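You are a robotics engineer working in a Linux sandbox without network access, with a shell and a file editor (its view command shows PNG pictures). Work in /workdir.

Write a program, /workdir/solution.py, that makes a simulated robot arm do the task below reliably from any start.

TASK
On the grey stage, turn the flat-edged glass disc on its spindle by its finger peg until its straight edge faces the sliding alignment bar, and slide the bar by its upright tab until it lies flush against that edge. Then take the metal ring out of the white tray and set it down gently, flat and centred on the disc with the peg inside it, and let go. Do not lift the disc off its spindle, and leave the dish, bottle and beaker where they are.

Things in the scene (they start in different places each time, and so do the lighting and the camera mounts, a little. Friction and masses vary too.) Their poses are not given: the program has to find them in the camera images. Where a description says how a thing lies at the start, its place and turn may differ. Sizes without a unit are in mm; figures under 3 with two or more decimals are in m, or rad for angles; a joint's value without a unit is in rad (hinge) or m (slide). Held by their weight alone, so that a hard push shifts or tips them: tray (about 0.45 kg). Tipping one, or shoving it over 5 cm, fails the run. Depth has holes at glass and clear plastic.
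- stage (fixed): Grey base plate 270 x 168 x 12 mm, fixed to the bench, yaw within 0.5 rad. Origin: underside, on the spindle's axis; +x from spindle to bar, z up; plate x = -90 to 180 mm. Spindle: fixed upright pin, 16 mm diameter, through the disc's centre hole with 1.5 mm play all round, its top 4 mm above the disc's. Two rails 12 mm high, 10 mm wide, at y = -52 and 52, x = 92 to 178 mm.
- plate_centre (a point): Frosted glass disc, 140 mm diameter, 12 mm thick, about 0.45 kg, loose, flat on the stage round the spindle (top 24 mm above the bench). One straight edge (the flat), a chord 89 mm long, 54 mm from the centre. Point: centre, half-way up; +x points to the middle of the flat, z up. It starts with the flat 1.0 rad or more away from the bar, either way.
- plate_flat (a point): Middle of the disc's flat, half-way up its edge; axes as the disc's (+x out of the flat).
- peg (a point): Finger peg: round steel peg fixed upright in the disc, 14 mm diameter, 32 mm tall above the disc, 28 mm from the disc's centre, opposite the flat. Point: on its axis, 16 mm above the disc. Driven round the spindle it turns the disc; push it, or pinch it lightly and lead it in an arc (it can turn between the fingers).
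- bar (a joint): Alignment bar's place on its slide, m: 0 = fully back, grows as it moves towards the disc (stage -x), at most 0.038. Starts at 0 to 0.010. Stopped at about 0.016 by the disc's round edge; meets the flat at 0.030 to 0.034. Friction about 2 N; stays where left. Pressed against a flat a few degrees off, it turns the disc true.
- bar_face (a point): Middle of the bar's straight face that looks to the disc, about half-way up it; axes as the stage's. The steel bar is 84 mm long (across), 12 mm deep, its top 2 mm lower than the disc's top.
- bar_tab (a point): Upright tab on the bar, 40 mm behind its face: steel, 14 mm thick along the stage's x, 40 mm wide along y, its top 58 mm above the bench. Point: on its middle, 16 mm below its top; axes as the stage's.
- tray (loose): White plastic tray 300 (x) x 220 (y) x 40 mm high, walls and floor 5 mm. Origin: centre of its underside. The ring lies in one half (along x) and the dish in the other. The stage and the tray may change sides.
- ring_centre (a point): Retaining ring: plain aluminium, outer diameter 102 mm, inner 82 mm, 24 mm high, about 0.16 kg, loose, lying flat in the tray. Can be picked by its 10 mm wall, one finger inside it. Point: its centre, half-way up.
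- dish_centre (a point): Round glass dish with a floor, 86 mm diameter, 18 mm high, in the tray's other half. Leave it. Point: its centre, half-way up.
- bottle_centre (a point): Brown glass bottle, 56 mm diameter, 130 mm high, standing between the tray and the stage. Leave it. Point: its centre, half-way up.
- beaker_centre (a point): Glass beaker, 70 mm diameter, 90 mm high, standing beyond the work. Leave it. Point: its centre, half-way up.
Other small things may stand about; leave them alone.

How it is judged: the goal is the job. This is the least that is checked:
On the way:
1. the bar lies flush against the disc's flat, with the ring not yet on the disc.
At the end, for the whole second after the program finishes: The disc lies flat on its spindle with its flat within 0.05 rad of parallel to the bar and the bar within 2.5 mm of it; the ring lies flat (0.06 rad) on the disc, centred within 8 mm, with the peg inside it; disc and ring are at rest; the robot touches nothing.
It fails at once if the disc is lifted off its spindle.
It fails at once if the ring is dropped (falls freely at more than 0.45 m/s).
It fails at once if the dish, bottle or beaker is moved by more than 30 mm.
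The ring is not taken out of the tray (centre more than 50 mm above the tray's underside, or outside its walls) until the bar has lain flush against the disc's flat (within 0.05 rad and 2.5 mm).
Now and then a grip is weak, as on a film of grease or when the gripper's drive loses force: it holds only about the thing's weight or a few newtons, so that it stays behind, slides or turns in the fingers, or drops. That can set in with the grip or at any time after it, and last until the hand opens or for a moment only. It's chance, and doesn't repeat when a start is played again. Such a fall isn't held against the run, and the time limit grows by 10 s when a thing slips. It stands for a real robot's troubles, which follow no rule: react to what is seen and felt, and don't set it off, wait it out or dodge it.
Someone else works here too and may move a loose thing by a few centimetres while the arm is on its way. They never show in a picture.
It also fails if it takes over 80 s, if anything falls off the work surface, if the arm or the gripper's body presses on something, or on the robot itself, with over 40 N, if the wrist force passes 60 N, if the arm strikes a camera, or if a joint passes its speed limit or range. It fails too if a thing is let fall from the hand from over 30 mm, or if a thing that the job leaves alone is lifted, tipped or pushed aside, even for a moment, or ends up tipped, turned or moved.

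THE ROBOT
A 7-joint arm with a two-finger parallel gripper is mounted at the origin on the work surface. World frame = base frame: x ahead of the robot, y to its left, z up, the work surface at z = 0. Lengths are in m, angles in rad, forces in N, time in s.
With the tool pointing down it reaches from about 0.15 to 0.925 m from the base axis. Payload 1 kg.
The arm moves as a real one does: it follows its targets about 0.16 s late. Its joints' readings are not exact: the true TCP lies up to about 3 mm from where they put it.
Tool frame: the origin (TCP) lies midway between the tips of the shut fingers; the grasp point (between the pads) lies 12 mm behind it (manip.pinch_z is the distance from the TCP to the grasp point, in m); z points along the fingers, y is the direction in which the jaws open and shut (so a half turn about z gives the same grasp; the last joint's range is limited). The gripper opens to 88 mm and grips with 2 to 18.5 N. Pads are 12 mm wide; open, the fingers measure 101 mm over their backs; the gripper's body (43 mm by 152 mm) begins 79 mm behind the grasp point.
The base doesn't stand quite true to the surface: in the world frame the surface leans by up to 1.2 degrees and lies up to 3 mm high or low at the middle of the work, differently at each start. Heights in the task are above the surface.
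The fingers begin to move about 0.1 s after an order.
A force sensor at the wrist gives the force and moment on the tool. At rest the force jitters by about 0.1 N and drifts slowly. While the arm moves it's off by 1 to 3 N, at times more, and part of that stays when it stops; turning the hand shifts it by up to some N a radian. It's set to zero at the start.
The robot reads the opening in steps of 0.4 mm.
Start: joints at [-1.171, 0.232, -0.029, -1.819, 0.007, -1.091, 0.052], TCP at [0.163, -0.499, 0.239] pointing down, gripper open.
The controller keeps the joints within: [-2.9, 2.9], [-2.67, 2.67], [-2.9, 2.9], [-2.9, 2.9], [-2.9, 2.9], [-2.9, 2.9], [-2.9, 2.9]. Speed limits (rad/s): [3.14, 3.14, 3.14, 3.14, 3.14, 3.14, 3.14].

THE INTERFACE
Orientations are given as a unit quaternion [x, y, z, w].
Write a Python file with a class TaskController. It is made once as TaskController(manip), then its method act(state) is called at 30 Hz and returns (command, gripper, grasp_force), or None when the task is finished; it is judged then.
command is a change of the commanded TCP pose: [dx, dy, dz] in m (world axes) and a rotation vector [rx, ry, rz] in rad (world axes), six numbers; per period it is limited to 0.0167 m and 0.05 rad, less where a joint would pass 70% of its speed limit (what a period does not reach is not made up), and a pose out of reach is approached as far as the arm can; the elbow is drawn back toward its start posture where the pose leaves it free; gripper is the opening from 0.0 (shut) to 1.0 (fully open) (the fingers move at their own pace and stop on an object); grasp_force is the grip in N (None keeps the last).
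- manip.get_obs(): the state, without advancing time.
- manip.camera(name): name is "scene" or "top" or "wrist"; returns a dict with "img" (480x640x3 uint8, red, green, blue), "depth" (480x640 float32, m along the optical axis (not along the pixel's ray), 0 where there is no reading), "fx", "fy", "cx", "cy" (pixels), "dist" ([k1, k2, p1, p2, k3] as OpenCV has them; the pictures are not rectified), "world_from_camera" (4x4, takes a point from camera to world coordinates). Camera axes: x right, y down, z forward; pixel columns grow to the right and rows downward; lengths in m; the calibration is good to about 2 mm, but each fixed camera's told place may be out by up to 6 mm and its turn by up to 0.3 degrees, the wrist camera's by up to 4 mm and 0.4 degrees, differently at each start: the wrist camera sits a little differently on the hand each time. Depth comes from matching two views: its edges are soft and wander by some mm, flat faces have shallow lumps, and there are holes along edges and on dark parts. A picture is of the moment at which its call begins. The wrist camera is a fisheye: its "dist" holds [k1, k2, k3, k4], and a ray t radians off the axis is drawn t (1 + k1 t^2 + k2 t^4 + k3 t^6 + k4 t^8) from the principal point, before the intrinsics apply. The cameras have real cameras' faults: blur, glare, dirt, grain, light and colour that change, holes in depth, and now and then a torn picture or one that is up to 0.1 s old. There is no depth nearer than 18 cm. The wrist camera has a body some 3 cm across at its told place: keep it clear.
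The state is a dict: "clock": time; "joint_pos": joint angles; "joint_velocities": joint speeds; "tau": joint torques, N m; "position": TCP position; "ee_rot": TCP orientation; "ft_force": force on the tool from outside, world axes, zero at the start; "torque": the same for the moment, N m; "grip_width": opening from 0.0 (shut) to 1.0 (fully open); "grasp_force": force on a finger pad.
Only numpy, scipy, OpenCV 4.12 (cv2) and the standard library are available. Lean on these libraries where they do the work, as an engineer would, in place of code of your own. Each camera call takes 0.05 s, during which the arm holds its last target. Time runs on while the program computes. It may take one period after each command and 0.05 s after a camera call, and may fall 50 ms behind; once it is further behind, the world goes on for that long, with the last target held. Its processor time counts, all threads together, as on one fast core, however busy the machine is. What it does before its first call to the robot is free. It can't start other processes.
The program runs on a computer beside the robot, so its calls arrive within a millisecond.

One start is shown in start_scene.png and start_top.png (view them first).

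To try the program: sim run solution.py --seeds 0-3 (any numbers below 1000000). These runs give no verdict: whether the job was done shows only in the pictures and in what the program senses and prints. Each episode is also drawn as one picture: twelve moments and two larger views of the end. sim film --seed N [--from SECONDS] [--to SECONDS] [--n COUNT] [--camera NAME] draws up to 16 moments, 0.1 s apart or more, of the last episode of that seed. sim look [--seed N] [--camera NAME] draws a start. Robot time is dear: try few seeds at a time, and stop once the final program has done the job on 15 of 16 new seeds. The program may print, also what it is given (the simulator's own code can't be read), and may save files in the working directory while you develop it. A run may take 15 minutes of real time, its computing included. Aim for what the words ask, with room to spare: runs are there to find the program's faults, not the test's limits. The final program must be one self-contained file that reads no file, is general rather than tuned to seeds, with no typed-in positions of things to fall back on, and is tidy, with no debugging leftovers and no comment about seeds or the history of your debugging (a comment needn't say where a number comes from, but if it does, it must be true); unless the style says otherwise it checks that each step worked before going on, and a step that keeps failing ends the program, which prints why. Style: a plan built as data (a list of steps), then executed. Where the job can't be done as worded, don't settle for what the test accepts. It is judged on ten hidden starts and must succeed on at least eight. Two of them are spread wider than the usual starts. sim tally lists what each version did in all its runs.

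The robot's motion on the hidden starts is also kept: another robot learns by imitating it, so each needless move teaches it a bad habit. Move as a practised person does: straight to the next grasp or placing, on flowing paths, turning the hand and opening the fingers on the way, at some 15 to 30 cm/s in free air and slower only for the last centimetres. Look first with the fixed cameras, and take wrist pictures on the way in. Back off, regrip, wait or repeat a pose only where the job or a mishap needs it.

View /workdir/start_scene.png

View /workdir/start_top.png

```bash
cd /workdir; ls -la; sim --help; sim run --help; sim look --help; sim film --help; nproc; python3 -c "import matplotlib; print(1)"
```

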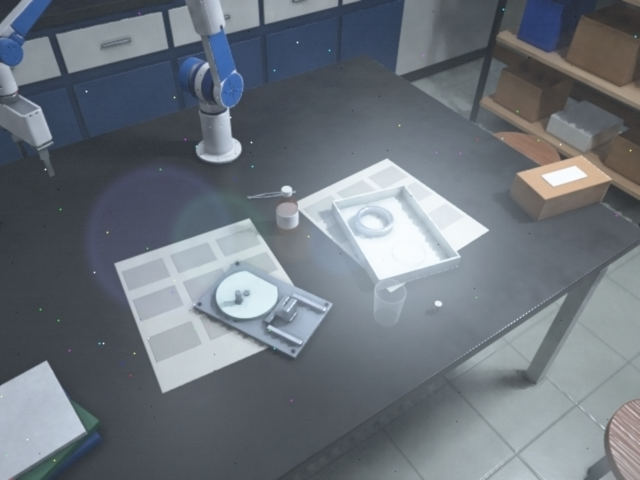

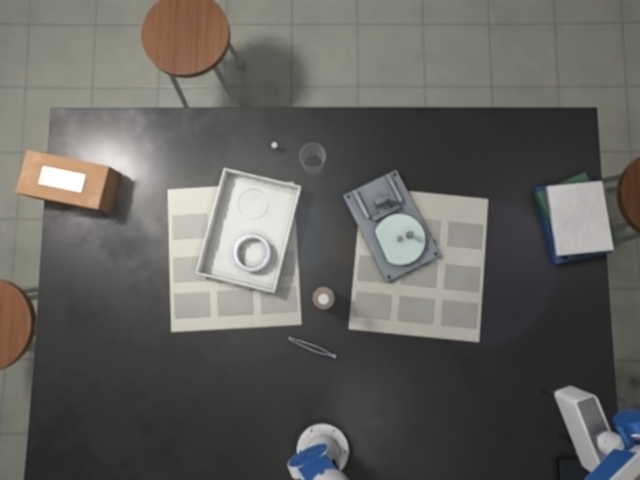

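```text
total 652
drwxr-xr-x  3 agent agent   4096 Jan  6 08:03 .
drwxr-xr-x 23 root  root    4096 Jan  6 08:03 ..
drwxr-xr-x  2 agent agent   4096 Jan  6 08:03 pics
-rw-r--r--  1 agent agent 344539 Jan  1  1970 start_scene.png
-rw-r--r--  1 agent agent 306114 Jan  1  1970 start_top.png
usage: sim [-h] {run,look,film,tally} ...

positional arguments:
  {run,look,film,tally}

options:
  -h, --help            show this help message and exit
usage: sim run [-h] [--seeds SEEDS] [--film] program

positional arguments:
  program

options:
  -h, --help     show this help message and exit
  --seeds SEEDS
  --film
usage: sim look [-h] [--seed SEED] [--camera CAMERA]

options:
  -h, --help       show this help message and exit
  --seed SEED
  --camera CAMERA
usage: sim film [-h] [--seed SEED] [--from START] [--to STOP] [--n N]
                [--camera CAMERA]

options:
  -h, --help       show this help message and exit
  --seed SEED
  --from START
  --to STOP
  --n N
  --camera CAMERA
4
Traceback (most recent call last):
  File "<string>", line 1, in <module>
    import matplotlib; print(1)
    ^^^^^^^^^^^^^^^^^
ModuleNotFoundError: No module named 'matplotlib'
```

```bash
cd /workdir; mkdir -p d; cat > cap.py <<'E'
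import numpy as np, pickle, os, time
class TaskController:
    def __init__(s, m):
        s.m=m
    def act(s, st):
        d={'st':st}
        for n in ['top','scene','wrist']:
            d[n]=[s.m.camera(n) for i in range(3 if n!='wrist' else 1)]
        k=len([f for f in os.listdir('/workdir/d') if f.startswith('cap')])
        pickle.dump(d,open(f'/workdir/d/cap{k}.pkl','wb'))
        np.set_printoptions(precision=4,suppress=True)
        if k==0:
            print(st, s.m.pinch_z, [a for a in dir(s.m) if a[0]!='_'])
            for n in ['top','scene','wrist']:
                print(n,{a:b for a,b in d[n][0].items() if a not in('img','depth')})
        print(k)
        return None
E
sim run cap.py --seeds 0-7; ls d pics
```

```text
seed 0: ran (1.65 s)
  peaks (forces smoothed over 0.04 s; joint_speed as a share of its limit): {'wrist_N': 0.01, 'joint_speed': 0.0}
  printed:
    2
seed 1: ran (1.65 s)
  peaks (forces smoothed over 0.04 s; joint_speed as a share of its limit): {'wrist_N': 0.01, 'joint_speed': 0.0}
  printed:
    3
seed 2: ran (1.65 s)
  peaks (forces smoothed over 0.04 s; joint_speed as a share of its limit): {'wrist_N': 0.01, 'joint_speed': 0.0}
  printed:
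    {'clock': 0.0, 'joint_pos': array([-1.1715,  0.2322, -0.0286, -1.8203,  0.0076, -1.091 ,  0.0521]), 'joint_velocities': array([ 0.0019,  0.0011,  0.0017, -0.0025,  0.0016,  0.0012,  0.0006]), 'tau': array([ -0.1175, -10.7401,  -0.4095,   5.8672,  -0.2305,   0.0339,
            -0.0007]), 'position': array([ 0.163 , -0.4985,  0.2378]), 'ee_rot': array([ 0.8095, -0.5871, -0.0007, -0.0006]), 'ft_force': array([0., 0., 0.]), 'torque': array([ 0.0016,  0.0083, -0.0045]), 'grasp_force': 0.0, 'grip_width': 0.9990921470721743} 0.0115 ['MotionError', 'camera', 'get_obs', 'pinch_z']
    top {'fx': 439.7733333333333, 'fy': 439.7733333333333, 'cx': 319.5, 'cy': 239.5, 'dist': array([-0.05,  0.06,  0.  ,  0.  ,  0.  ]), 'world_from_camera': array([[ 0.0144, -0.9881,  0.1531,  0.4053],
           [-0.9998, -0.0163, -0.0109, -0.0081],
           [ 0.0133, -0.1529, -0.9881,  1.2229],
           [ 0.    ,  0.    ,  0.    ,  1.    ]])}
    scene {'fx': 537.22, 'fy': 537.22, 'cx': 319.5, 'cy': 239.5, 'dist': array([0., 0., 0., 0., 0.]), 'world_from_camera': array([[ 0.5843,  0.5804, -0.5672,  1.3133],
           [ 0.8115, -0.4202,  0.406 , -0.5431],
           [-0.0027, -0.6975, -0.7166,  0.9802],
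           [ 0.    ,  0.    ,  0.    ,  1.    ]])}
    wrist {'fx': 419.3, 'fy': 419.0, 'cx': 319.5, 'cy': 239.5, 'dist': array([-0.012,  0.   ,  0.   ,  0.   ]), 'world_from_camera': array([[-0.9503, -0.3005, -0.0815,  0.163 ],
           [-0.3114,  0.9171,  0.249 , -0.5718],
           [-0.0001,  0.262 , -0.9651,  0.3853],
           [ 0.    ,  0.    ,  0.    ,  1.    ]])}
    0
seed 3: ran (1.65 s)
  peaks (forces smoothed over 0.04 s; joint_speed as a share of its limit): {'wrist_N': 0.01, 'joint_speed': 0.0}
  printed:
    1
seed 4: ran (1.65 s)
  peaks (forces smoothed over 0.04 s; joint_speed as a share of its limit): {'wrist_N': 0.01, 'joint_speed': 0.0}
  printed:
    4
seed 5: ran (1.65 s)
  peaks (forces smoothed over 0.04 s; joint_speed as a share of its limit): {'wrist_N': 0.01, 'joint_speed': 0.0}
  printed:
    5
seed 6: ran (1.65 s)
  peaks (forces smoothed over 0.04 s; joint_speed as a share of its limit): {'wrist_N': 0.01, 'joint_speed': 0.0}
  printed:
    7
seed 7: ran (1.65 s)
  peaks (forces smoothed over 0.04 s; joint_speed as a share of its limit): {'wrist_N': 0.01, 'joint_speed': 0.0}
  printed:
    6
8 run
d:
cap0.pkl
cap1.pkl
cap2.pkl
cap3.pkl
cap4.pkl
cap5.pkl
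cap6.pkl
cap7.pkl

pics:
```

```bash
cd /workdir; cat > v.py <<'E'
import pickle,cv2,numpy as np
D=[pickle.load(open(f'd/cap{k}.pkl','rb')) for k in range(8)]
def dv(c):
    h,w=c['depth'].shape
    u,v=np.meshgrid(np.arange(w),np.arange(h))
    p=cv2.undistortPoints(np.stack([u,v],-1).reshape(-1,1,2).astype(np.float32),np.array([[c['fx'],0,c['cx']],[0,c['fy'],c['cy']],[0,0,1]]),c['dist']).reshape(h,w,2)
    P=np.dstack([p,np.ones((h,w))])*c['depth'][...,None]
    W=P@c['world_from_camera'][:3,:3].T+c['world_from_camera'][:3,3]
    im=cv2.applyColorMap(np.clip((W[...,2]+.02)/.09*255,0,255).astype(np.uint8),cv2.COLORMAP_TURBO)
    im[c['depth']==0]=0
    return im
for n in ['top','scene']:
    cv2.imwrite(f'd/{n}.png',np.vstack([np.hstack([D[r*3+k][n][0]['img'][...,::-1] if r*3+k<8 else D[0]['wrist'][0]['img'][...,::-1] for k in range(3)]) for r in range(3)]))
    cv2.imwrite(f'd/{n}d.png',np.vstack([np.hstack([dv(D[r*3+k][n][0]) if r*3+k<8 else dv(D[0][n][1]) for k in range(3)]) for r in range(3)]))
for d in D: print(d['top'][0]['world_from_camera'][:3,3],d['scene'][0]['world_from_camera'][:3,3],d['wrist'][0]['world_from_camera'][:3,3])
E
python3 v.py
```

View /workdir/d/top.png

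View /workdir/d/topd.png

View /workdir/d/scene.png

View /workdir/d/scened.png

```text
[ 0.40531779 -0.00810461  1.22289117] [ 1.31334673 -0.5431127   0.98021069] [ 0.1629704  -0.57182252  0.38530086]
[ 0.39839459 -0.01496234  1.219217  ] [ 1.29635621 -0.55062027  0.99586682] [ 0.16308173 -0.57206693  0.38614442]
[ 0.41611313 -0.03201696  1.20011989] [ 1.29785642 -0.54675438  0.99624939] [ 0.16308216 -0.57211993  0.38573346]
[ 0.41840408 -0.00674649  1.22122902] [ 1.31611323 -0.55599768  0.94966233] [ 0.16290006 -0.57173996  0.38569493]
[ 0.41364477 -0.01686508  1.2269904 ] [ 1.32517952 -0.51635496  0.98243497] [ 0.16307026 -0.57215052  0.38574159]
[ 0.40859314 -0.01702334  1.20893537] [ 1.30419453 -0.56468345  0.97508285] [ 0.16296687 -0.57182104  0.38530264]
[ 0.38372272 -0.03703985  1.20204154] [ 1.28274257 -0.56841373  0.95985357] [ 0.16309307 -0.57211676  0.38573355]
[ 0.45262253 -0.0264635   1.21628749] [ 1.31324557 -0.54486482  0.98240292] [ 0.16306222 -0.5721255   0.38573403]
```

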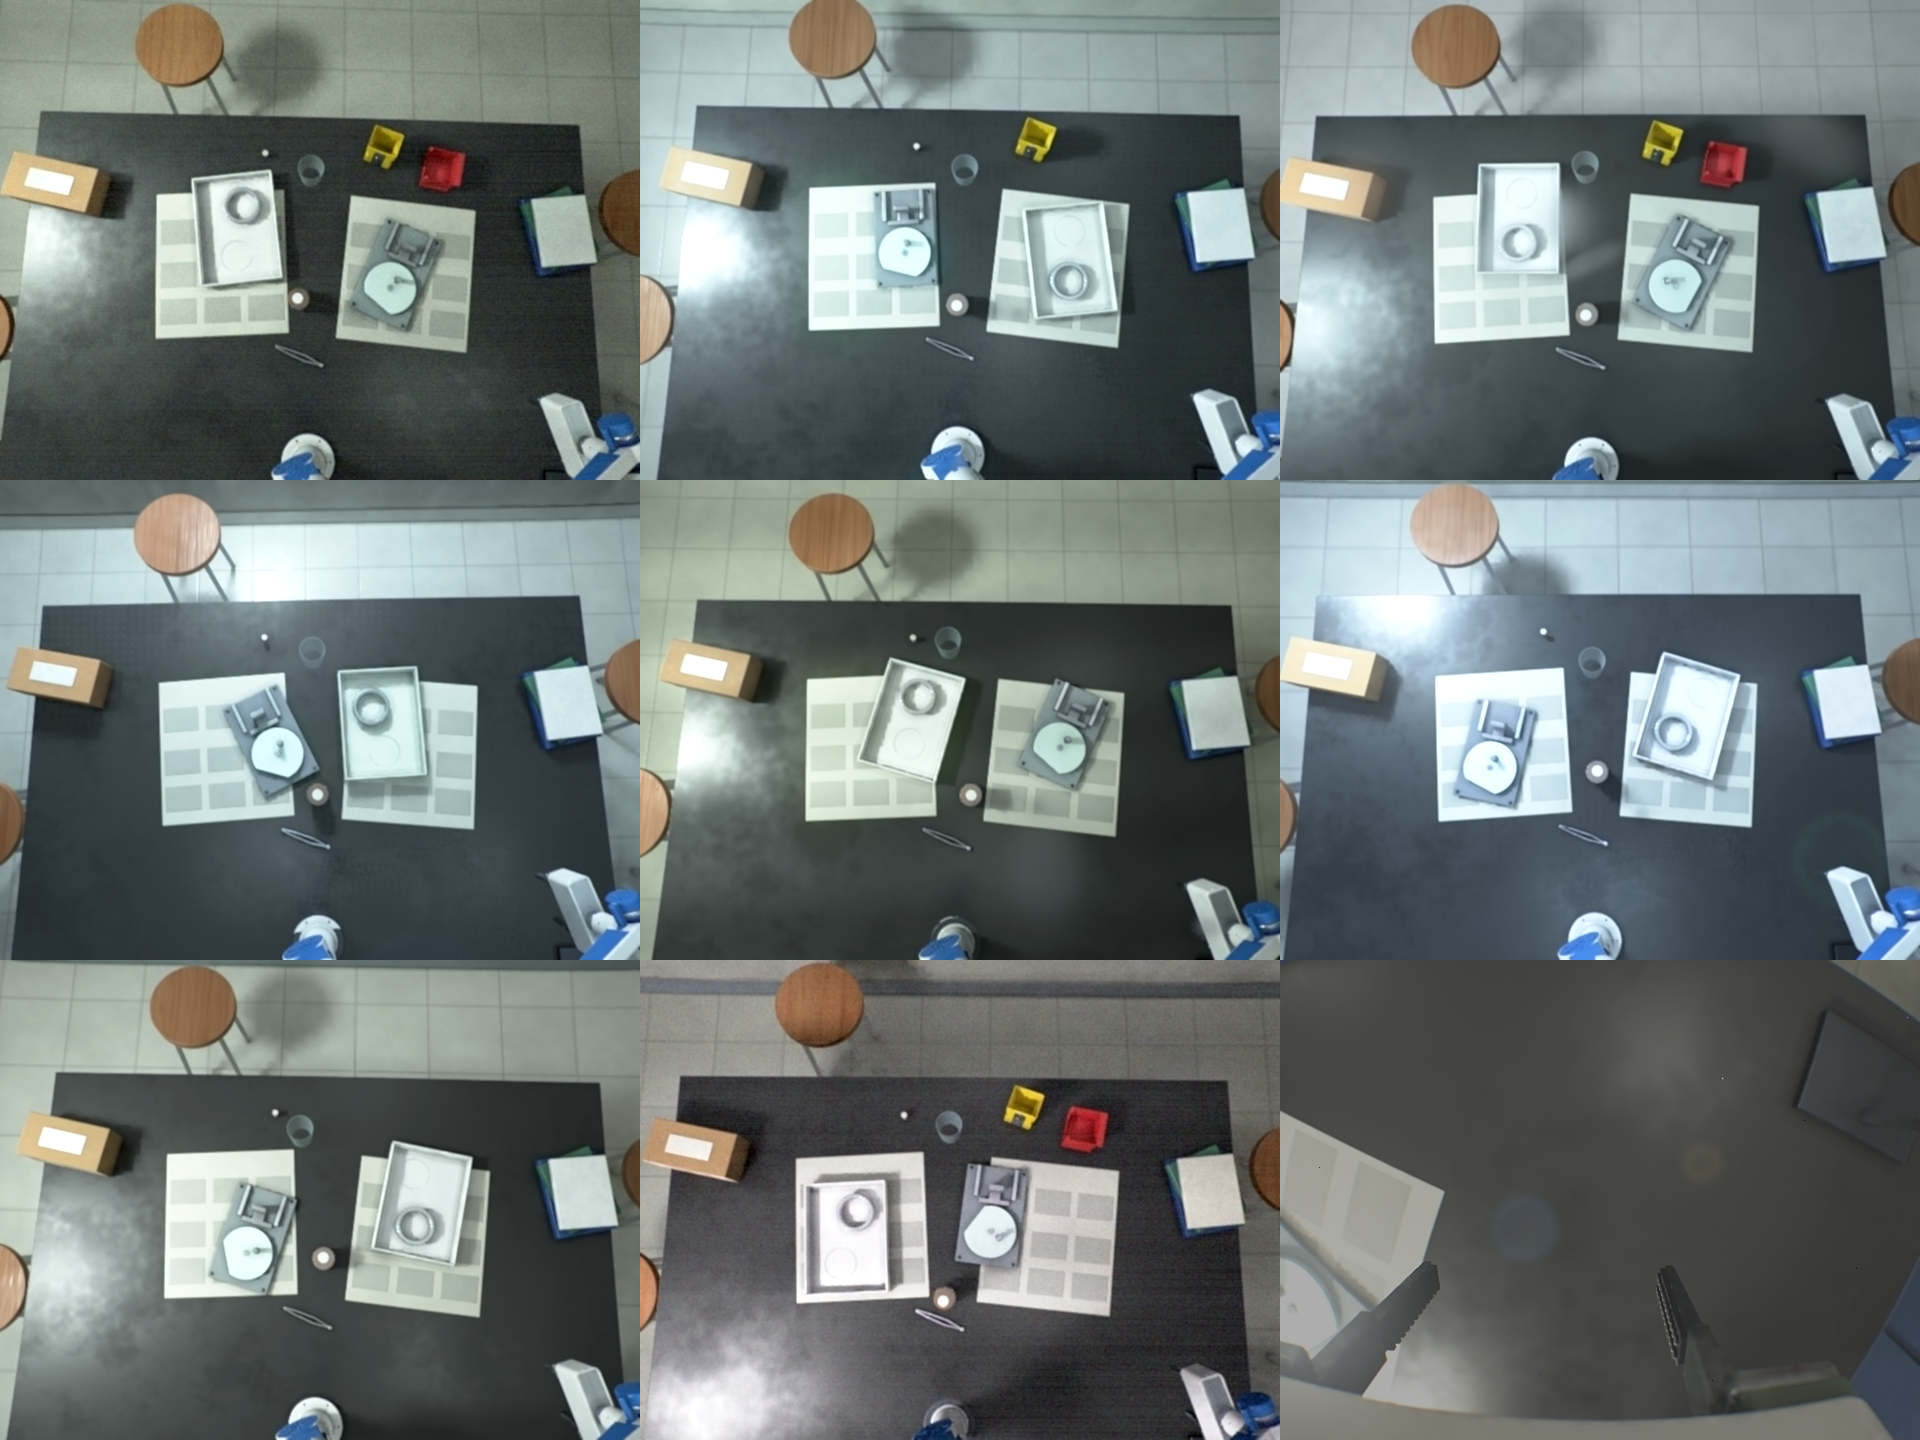

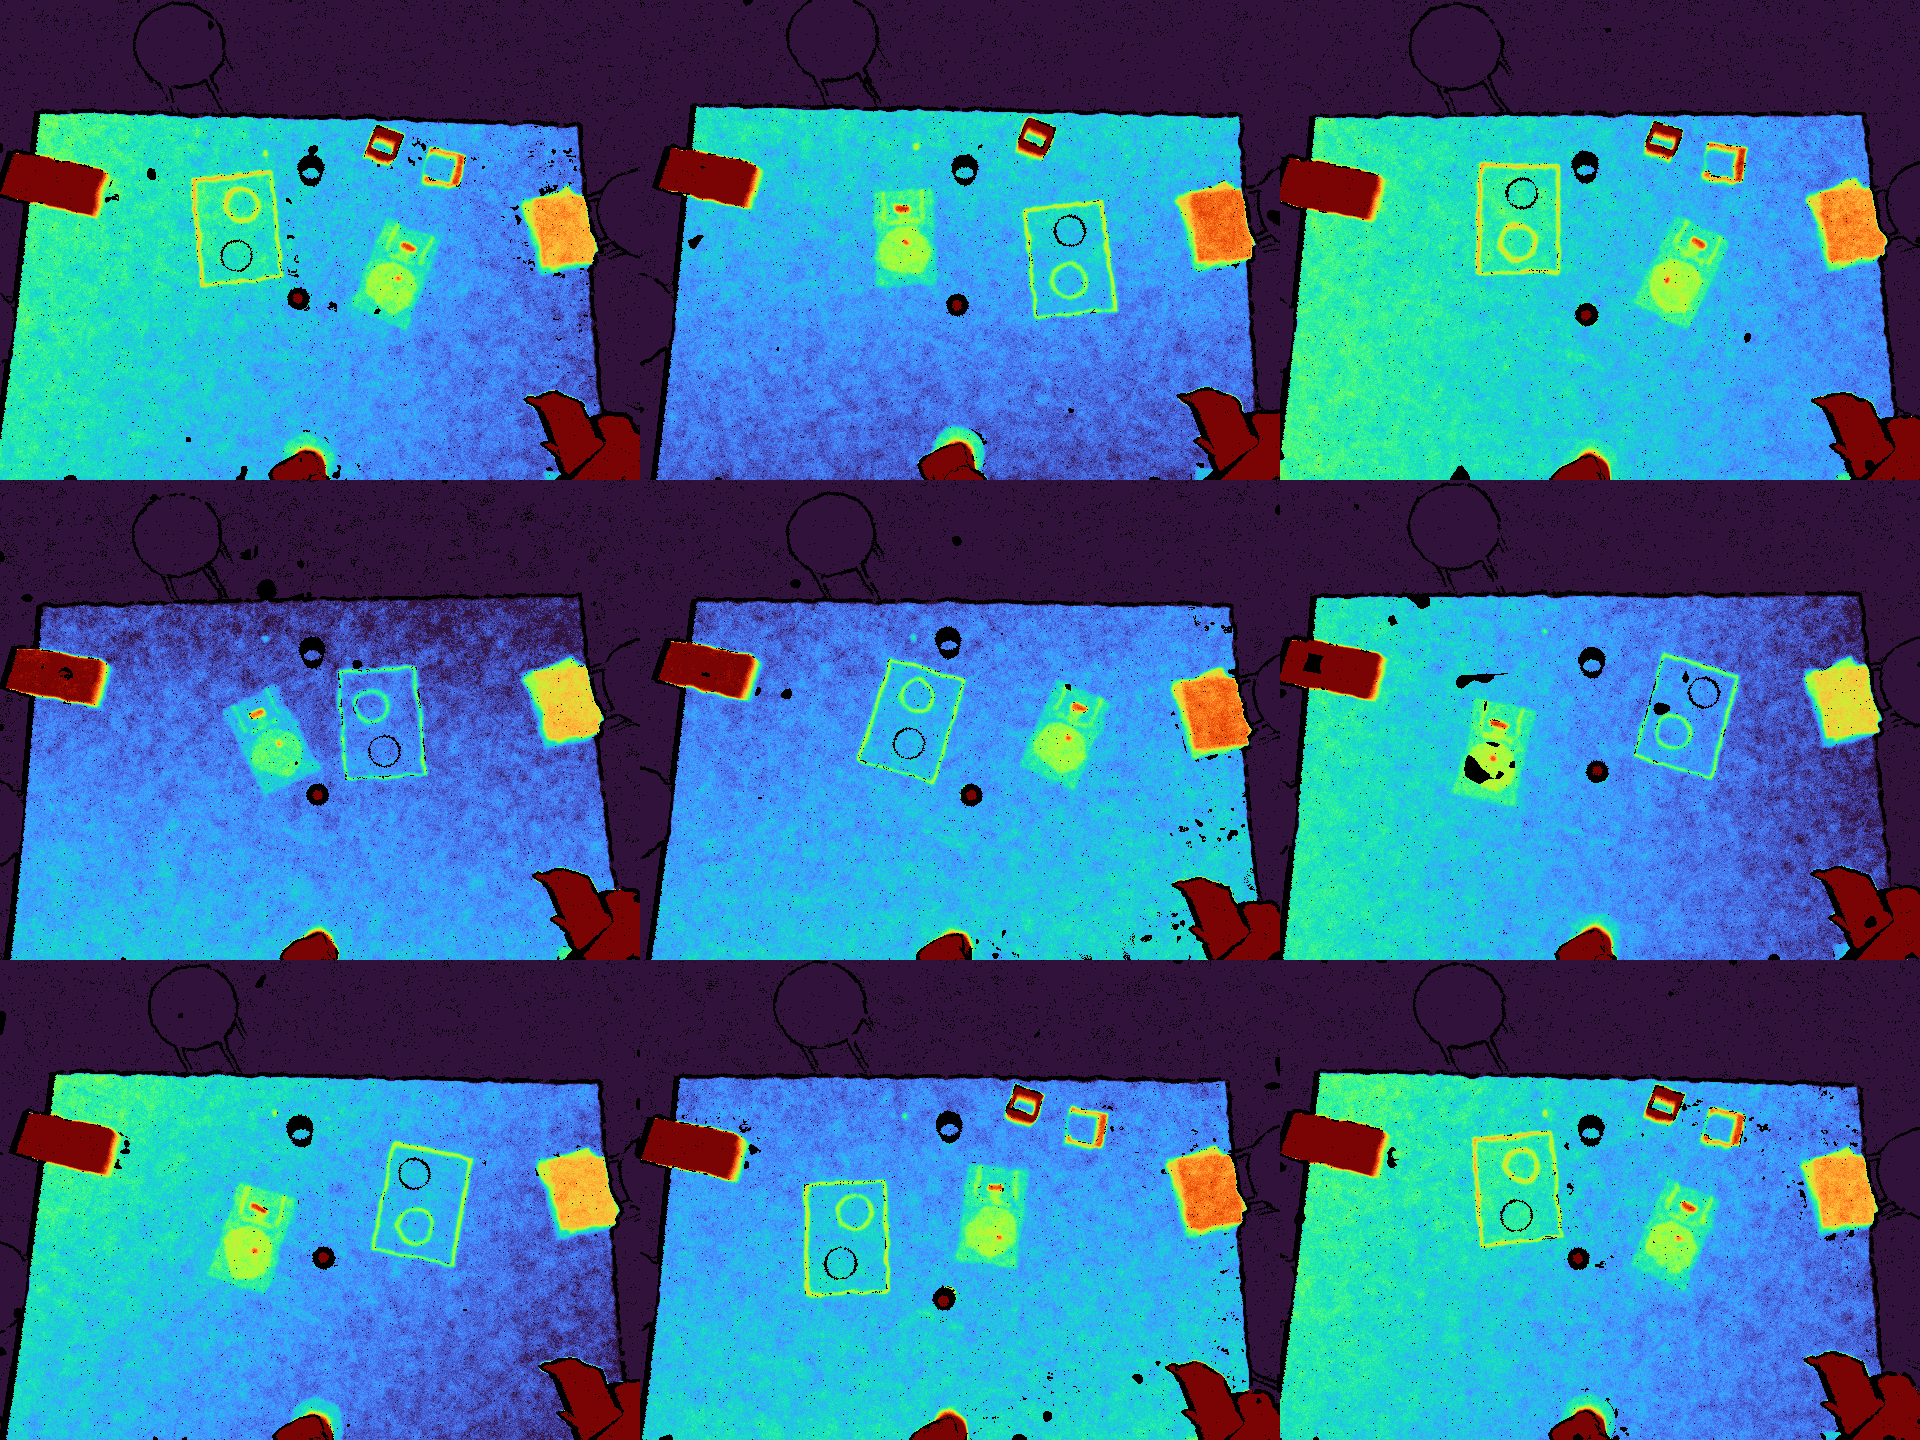

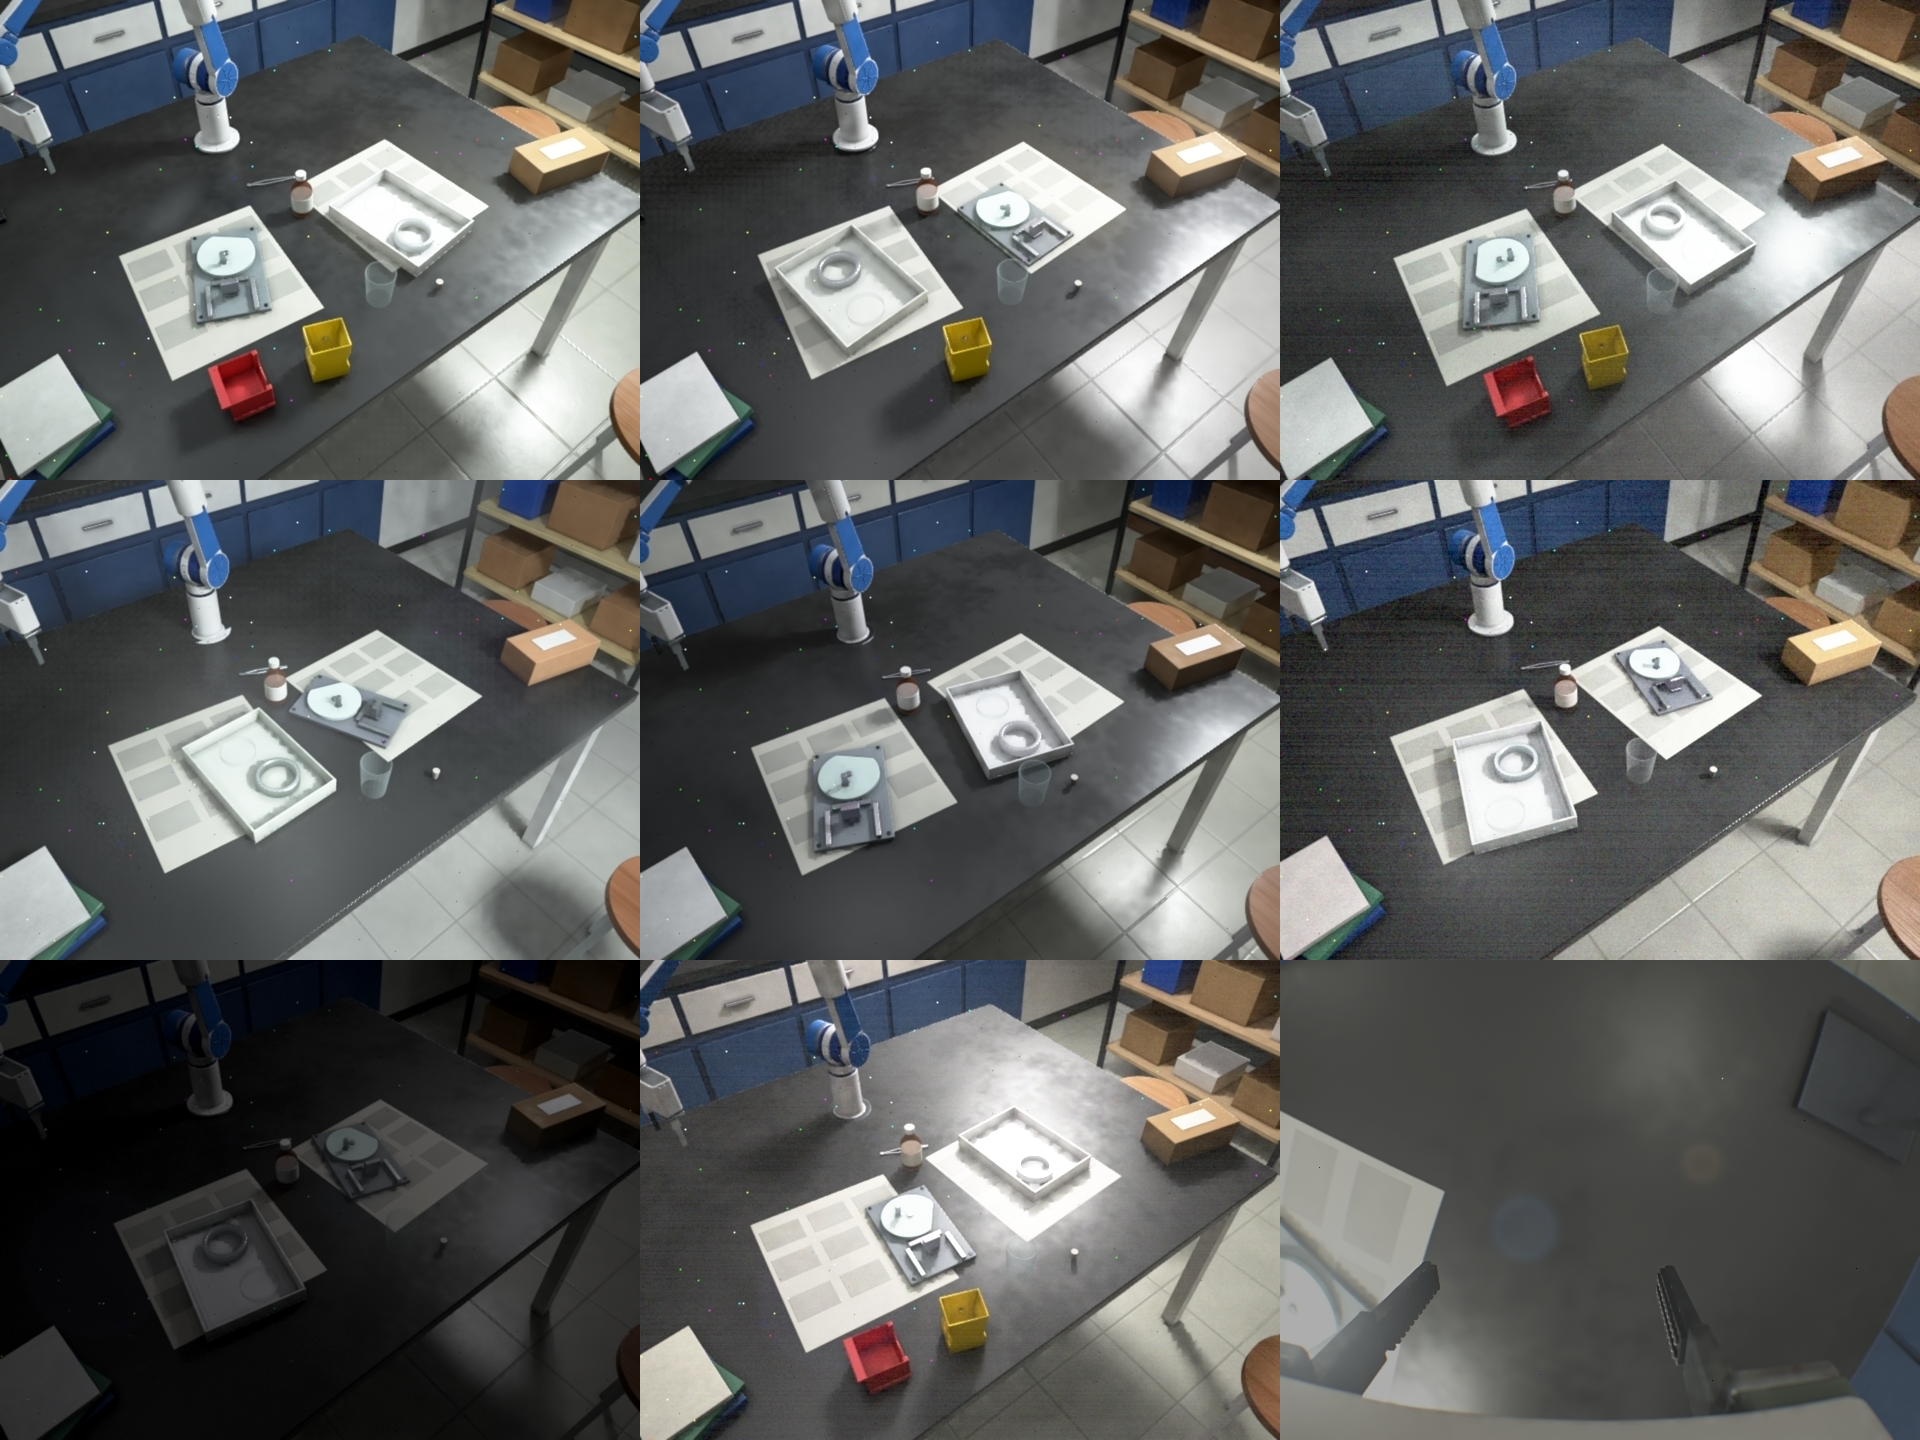

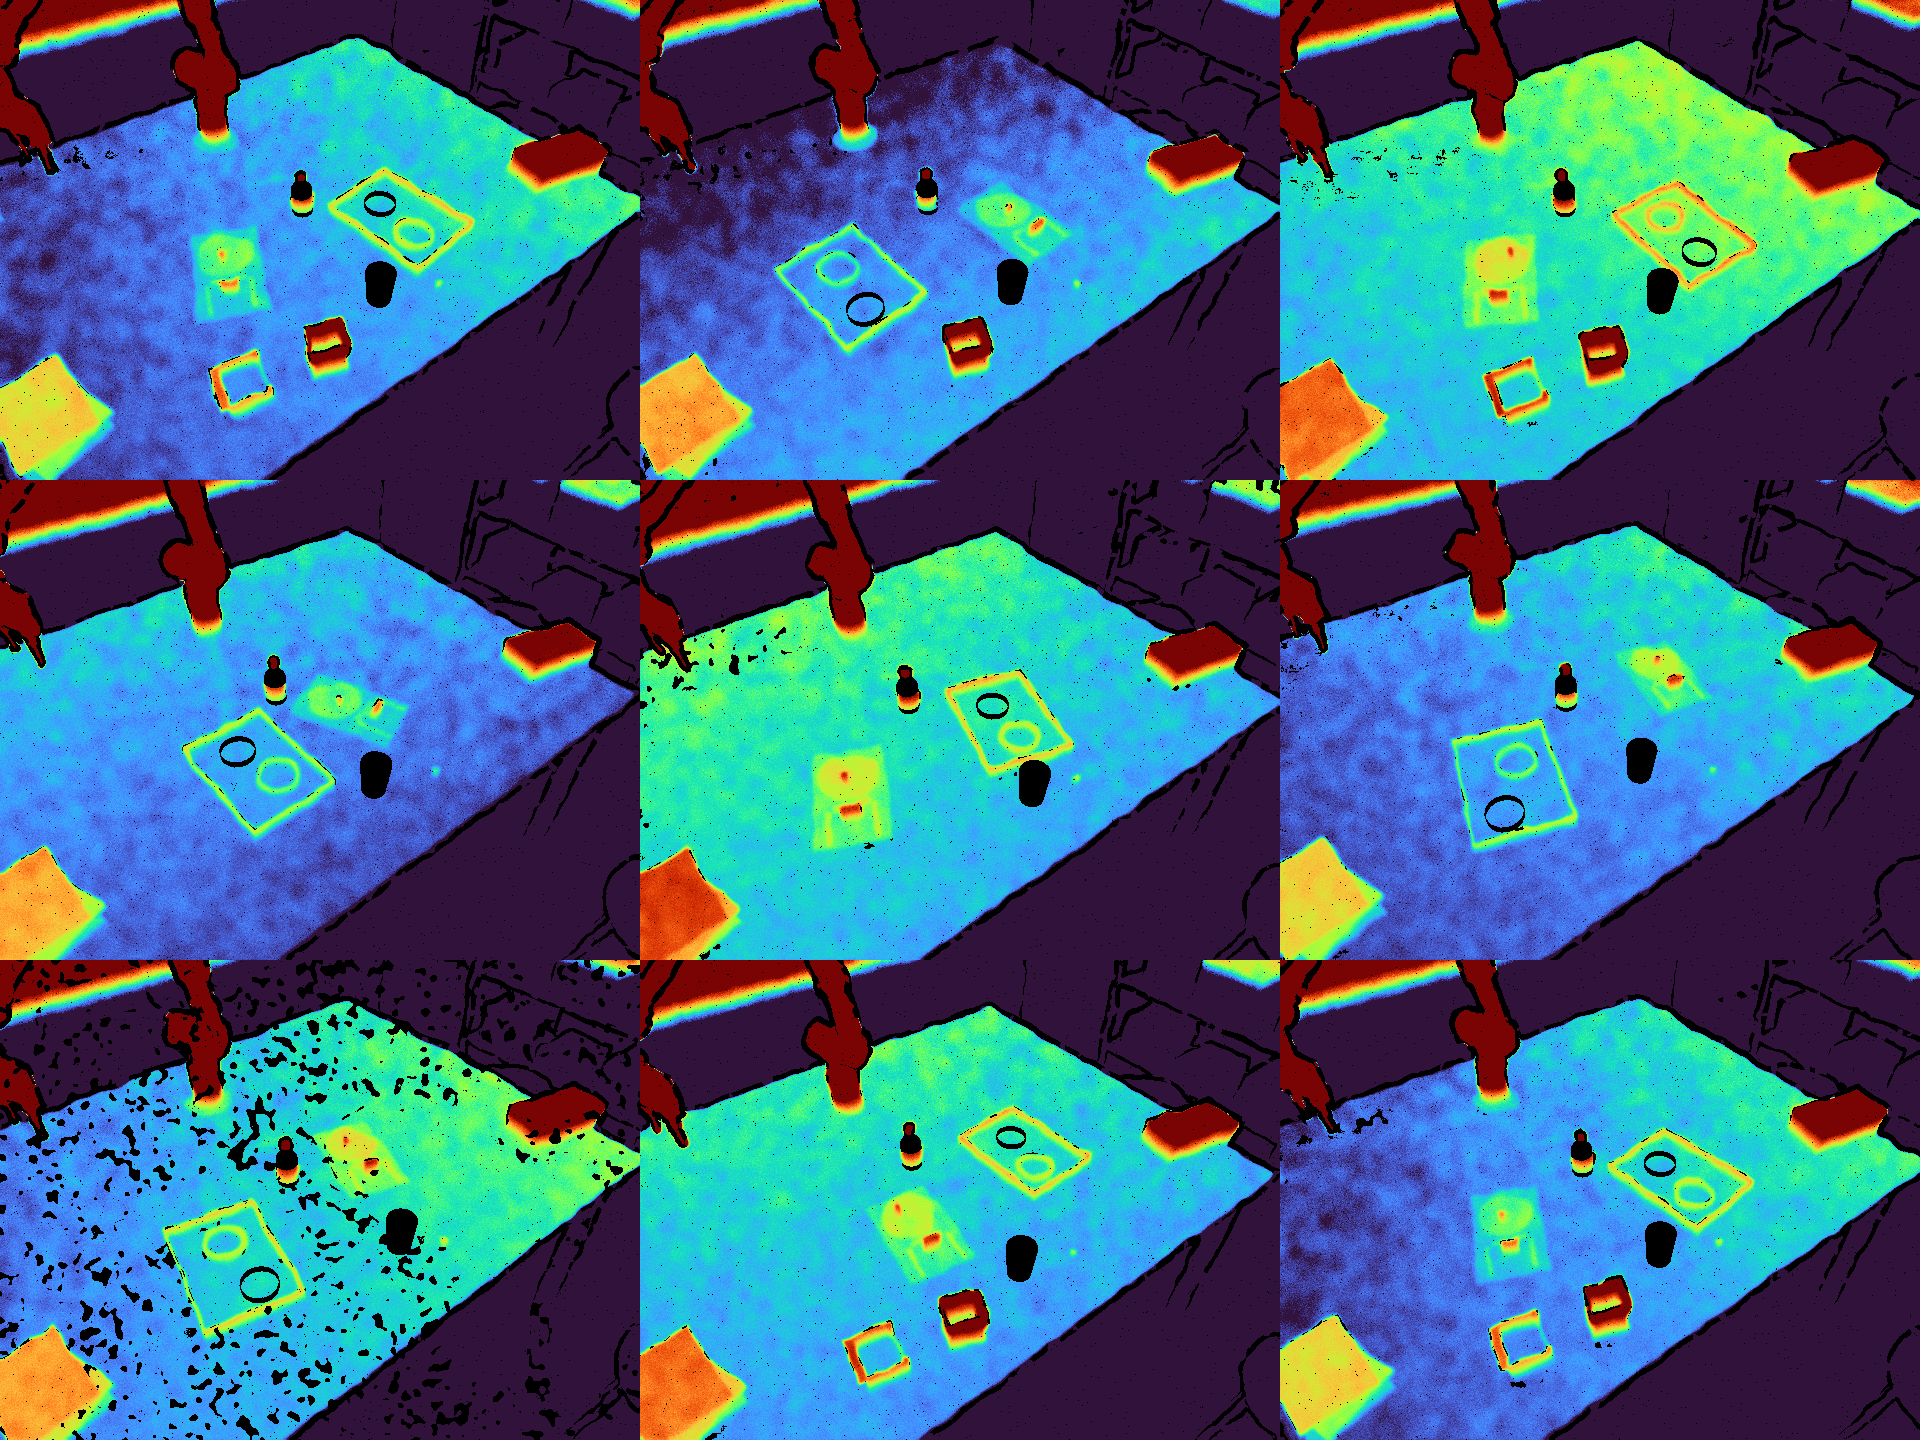

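```bash
cd /workdir; cat > p1.py <<'E'
import cv2
import numpy as np
from scipy import ndimage, optimize
from scipy.spatial.transform import Rotation
cv2.setNumThreads(1)
DISC_R, DISC_FLAT, DISC_TOP = 0.070, 0.054, 0.024
PEG_ARM, PEG_R, PEG_TOP = 0.028, 0.007, 0.056
PLATE_X, PLATE_Y, PLATE_TOP = (-0.090, 0.180), 0.084, 0.012
BAR_HOME = 0.086
TAB_BEHIND, TAB_HALF, TAB_TOP = 0.040, (0.007, 0.020), 0.058
RING_IN, RING_OUT, RING_H = 0.041, 0.051, 0.024
RING_MID = (RING_IN+RING_OUT)/2
TRAY_HALF, TRAY_WALL, TRAY_TOP = (0.150, 0.110), 0.005, 0.040

def unit(a): return np.array([np.cos(a), np.sin(a)])
def wrap(a): return (a+np.pi)%(2*np.pi)-np.pi
def rot2(a): return np.array([[np.cos(a),-np.sin(a)],[np.sin(a),np.cos(a)]])
def transform(T,p): return p@T[:3,:3].T+T[:3,3]

class Picture:
    def __init__(self, shot, name, frame=np.eye(4)):
        self.img, self.depth = shot['img'], shot['depth']
        self.K=np.array([[shot['fx'],0,shot['cx']],[0,shot['fy'],shot['cy']],[0,0,1.]])
        self.dist=np.asarray(shot['dist'],float); self.fisheye=name=='wrist'
        self.pose=frame@shot['world_from_camera']
    def rays(self, uv):
        f=cv2.fisheye.undistortPoints if self.fisheye else cv2.undistortPoints
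        xy=f(np.asarray(uv,float).reshape(-1,1,2),self.K,self.dist).reshape(-1,2)
        return np.c_[xy,np.ones(len(xy))]
    def cloud(self, step=1):
        v,u=np.nonzero(self.depth[::step,::step]); v=v*step;u=u*step
        return transform(self.pose,self.rays(np.c_[u,v])*self.depth[v,u,None])
    def project(self,p,pose=None):
        c=transform(np.linalg.inv(self.pose if pose is None else pose),p).reshape(-1,1,3)
        f=cv2.fisheye.projectPoints if self.fisheye else cv2.projectPoints
        return f(c,np.zeros(3),np.zeros(3),self.K,self.dist)[0].reshape(-1,2)

def bench_frame(p):
    p=p[(p[:,0]>.2)&(p[:,0]<.9)&(abs(p[:,1])<.55)&(abs(p[:,2])<.04)][::7]
    A=np.c_[p[:,:2],np.ones(len(p))]
    c=np.array([0,0,np.median(p[:,2])])
    for band in (.02,.01,.006,.004,.004):
        k=abs(A@c-p[:,2])<band
        c=np.linalg.lstsq(A[k],p[k,2],rcond=None)[0]
    T=np.eye(4); T[:3,:3]=Rotation.from_rotvec([c[1],-c[0],0]).as_matrix(); T[2,3]=c[2]
    return T

def soft(d,w): return np.clip(.5-d/w,0,1)
def box(x,y,hx,hy): return np.maximum(abs(x)-hx,abs(y)-hy)
def stage_height(x,y,w,turn=None,bar=.005):
    r=np.hypot(x,y)
    parts=[(box(x-np.mean(PLATE_X),y,np.ptp(PLATE_X)/2,PLATE_Y),PLATE_TOP),
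      (box(x-.135,abs(y)-.052,.043,.005),.024),
      (box(x-(BAR_HOME-bar+.006),y,.006,.042),.022),
      (box(x-(BAR_HOME-bar+TAB_BEHIND),y,*TAB_HALF),TAB_TOP)]
    if turn is None: parts.append((r-DISC_R+.002,DISC_TOP))
    else:
        c,s=unit(turn)
        parts+= [(np.maximum(r-DISC_R,c*x+s*y-DISC_FLAT),DISC_TOP),(np.hypot(x+c*PEG_ARM,y+s*PEG_ARM)-PEG_R,PEG_TOP)]
    h=np.zeros_like(x)
    for d,top in parts: h=h+np.maximum(top-h,0)*soft(d,w)
    return h
def tray_height(x,y,w):
    d=box(x,y,*TRAY_HALF)
    return TRAY_WALL*soft(d,w)+.6*TRAY_TOP*soft(abs(d+TRAY_WALL/2)-TRAY_WALL,w)
def ring_height(x,y,w):
    return TRAY_WALL+.8*RING_H*soft(abs(np.hypot(x,y)-RING_MID)-.005,w)

class HeightMap:
    def __init__(self,p,lo,hi,cell):
        self.lo,self.cell=np.asarray(lo,float),cell
        shape=np.ceil((np.asarray(hi)-lo)/cell).astype(int)
        ij=np.rint((p[:,:2]-lo)/cell).astype(int)
        k=((ij>=0)&(ij<shape)).all(1)&(p[:,2]>-.02)&(p[:,2]<.16)
        i=ij[k,0]*shape[1]+ij[k,1]
        n=np.bincount(i,minlength=shape.prod()).reshape(shape)
        self.seen=(n>0).astype(np.float32)
        self.h=(np.bincount(i,p[k,2],shape.prod()).reshape(shape)/np.maximum(n,1)).astype(np.float32)
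        self.xy=self.lo+cell*np.stack(np.indices(shape),-1)
    def search(self,model,reach,yaws,keep=None):
        n=int(np.hypot(*np.abs(reach).max(1))/self.cell)+1
        g=np.stack(np.mgrid[-n:n+1,-n:n+1],-1)*self.cell
        h=np.minimum(self.h,.06)*self.seen
        corr=lambda a,k: cv2.filter2D(a,-1,k.astype(np.float32),borderType=cv2.BORDER_CONSTANT)
        best=(-np.inf,)
        for yaw in yaws:
            x,y=np.moveaxis(g@rot2(yaw),-1,0)
            m=(x>reach[0][0])&(x<reach[0][1])&(y>reach[1][0])&(y<reach[1][1])
            t=model(x,y,2.5*self.cell)*m
            score=corr(h,t)/np.sqrt(np.maximum(corr(self.seen,t*t),.5*(t*t).sum())*(corr(h*h,m)+.1*(t*t).sum()))
            if keep is not None: score[~keep]=0
            i=np.unravel_index(score.argmax(),score.shape)
            if score[i]>best[0]: best=(score[i],*self.xy[i],yaw)
        return best
E
cat > t1.py <<'E'
from p1 import *
import pickle,time
out=[]
for k in range(8):
  d=pickle.load(open(f'd/cap{k}.pkl','rb'))
  for n in ['top','scene']:
    t=time.process_time()
    p=Picture(d[n][0],n).cloud(); T=bench_frame(p); p=transform(np.linalg.inv(T),p)
    t1=time.process_time()
    H=HeightMap(p,(.2,-.6),(1.,.6),.005)
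    yaws=np.arange(-.8,.81,.1)
    s=H.search(stage_height,[(-.105,.195),(-.1,.1)],yaws)
    tr=H.search(tray_height,[(-.165,.165),(-.125,.125)],yaws)
    r=H.search(ring_height,[(-.06,.06),(-.06,.06)],[0],keep=box(*np.moveaxis((H.xy-tr[1:3])@rot2(tr[3]),-1,0),.11,.07)<0)
    print(k,n,np.round(s,3),np.round(tr,3),np.round(r,3),np.round(T[2]@[[1,0,.6],[0,1,0],[0,0,0],[0,0,0]]*[-1,-1,0]+[0,0,T[2,3]-.6*T[2,0]*-1],4),round(t1-t,2),round(time.process_time()-t1,2))
E
python3 t1.py
```

```text
0 top [ 0.93   0.46  -0.215 -0.4  ] [0.808 0.62  0.21  0.1  ] [0.919 0.685 0.2   0.   ] [-0.007  -0.0148  0.0036] 0.1 0.52
0 scene [ 0.931  0.45  -0.21  -0.4  ] [0.834 0.605 0.22  0.1  ] [0.912 0.675 0.205 0.   ] [-0.0036 -0.019  -0.0006] 0.08 0.53
1 top [0.927 0.53  0.155 0.1  ] [ 0.837  0.52  -0.3    0.1  ] [ 0.925  0.46  -0.295  0.   ] [-0.0188 -0.0017  0.0018] 0.12 0.55
1 scene [0.928 0.525 0.16  0.1  ] [ 0.845  0.515 -0.29   0.1  ] [ 0.915  0.46  -0.29   0.   ] [-0.0208 -0.0038 -0.0042] 0.07 0.53
2 top [ 0.928  0.465 -0.225 -0.5  ] [ 0.849  0.65   0.2   -0.   ] [0.929 0.585 0.2   0.   ] [ 0.0005 -0.0124  0.0051] 0.07 0.54
2 scene [ 0.927  0.455 -0.225 -0.5  ] [ 0.855  0.635  0.205 -0.   ] [0.919 0.57  0.205 0.   ] [ 0.0055 -0.0151  0.0117] 0.06 0.53
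3 top [0.928 0.495 0.11  0.5  ] [ 0.769  0.58  -0.18  -0.   ] [ 0.924  0.625 -0.15   0.   ] [ 0.0185 -0.0036 -0.0095] 0.07 0.56
3 scene [0.927 0.495 0.105 0.5  ] [ 0.853  0.57  -0.18  -0.   ] [ 0.947  0.62  -0.155  0.   ] [ 0.0162 -0.0016 -0.0061] 0.08 0.55
4 top [ 0.931  0.515 -0.28  -0.4  ] [ 0.82  0.59  0.13 -0.3 ] [0.92 0.66 0.12 0.  ] [ 0.0143  0.0039 -0.0028] 0.08 0.53
4 scene [ 0.922  0.51  -0.275 -0.4  ] [ 0.82  0.58  0.14 -0.2 ] [0.916 0.65  0.125 0.   ] [0.0151 0.0022 0.006 ] 0.07 0.53
5 top [ 0.92  0.45  0.28 -0.2 ] [ 0.84  0.59 -0.26 -0.3 ] [ 0.918  0.54  -0.22   0.   ] [ 0.0015 -0.0175 -0.0021] 0.08 0.56
5 scene [ 0.909  0.44   0.28  -0.2  ] [ 0.844  0.58  -0.255 -0.3  ] [ 0.922  0.54  -0.22   0.   ] [ 0.005  -0.0157 -0.002 ] 0.08 0.54
6 top [ 0.928  0.435  0.195 -0.3  ] [ 0.845  0.585 -0.275 -0.2  ] [ 0.926  0.52  -0.255  0.   ] [-0.0124 -0.0145  0.0017] 0.06 0.53
6 scene [ 0.92   0.435  0.2   -0.3  ] [ 0.829  0.575 -0.27  -0.2  ] [ 0.925  0.515 -0.25   0.   ] [-0.0036 -0.0175  0.0069] 0.06 0.53
7 top [ 0.936  0.505 -0.11  -0.1  ] [0.797 0.485 0.285 0.1  ] [0.939 0.555 0.265 0.   ] [ 0.0143  0.0003 -0.001 ] 0.08 0.53
7 scene [ 0.923  0.505 -0.105 -0.1  ] [0.824 0.48  0.285 0.1  ] [0.918 0.555 0.265 0.   ] [ 0.0137 -0.0038  0.0037] 0.06 0.53
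```

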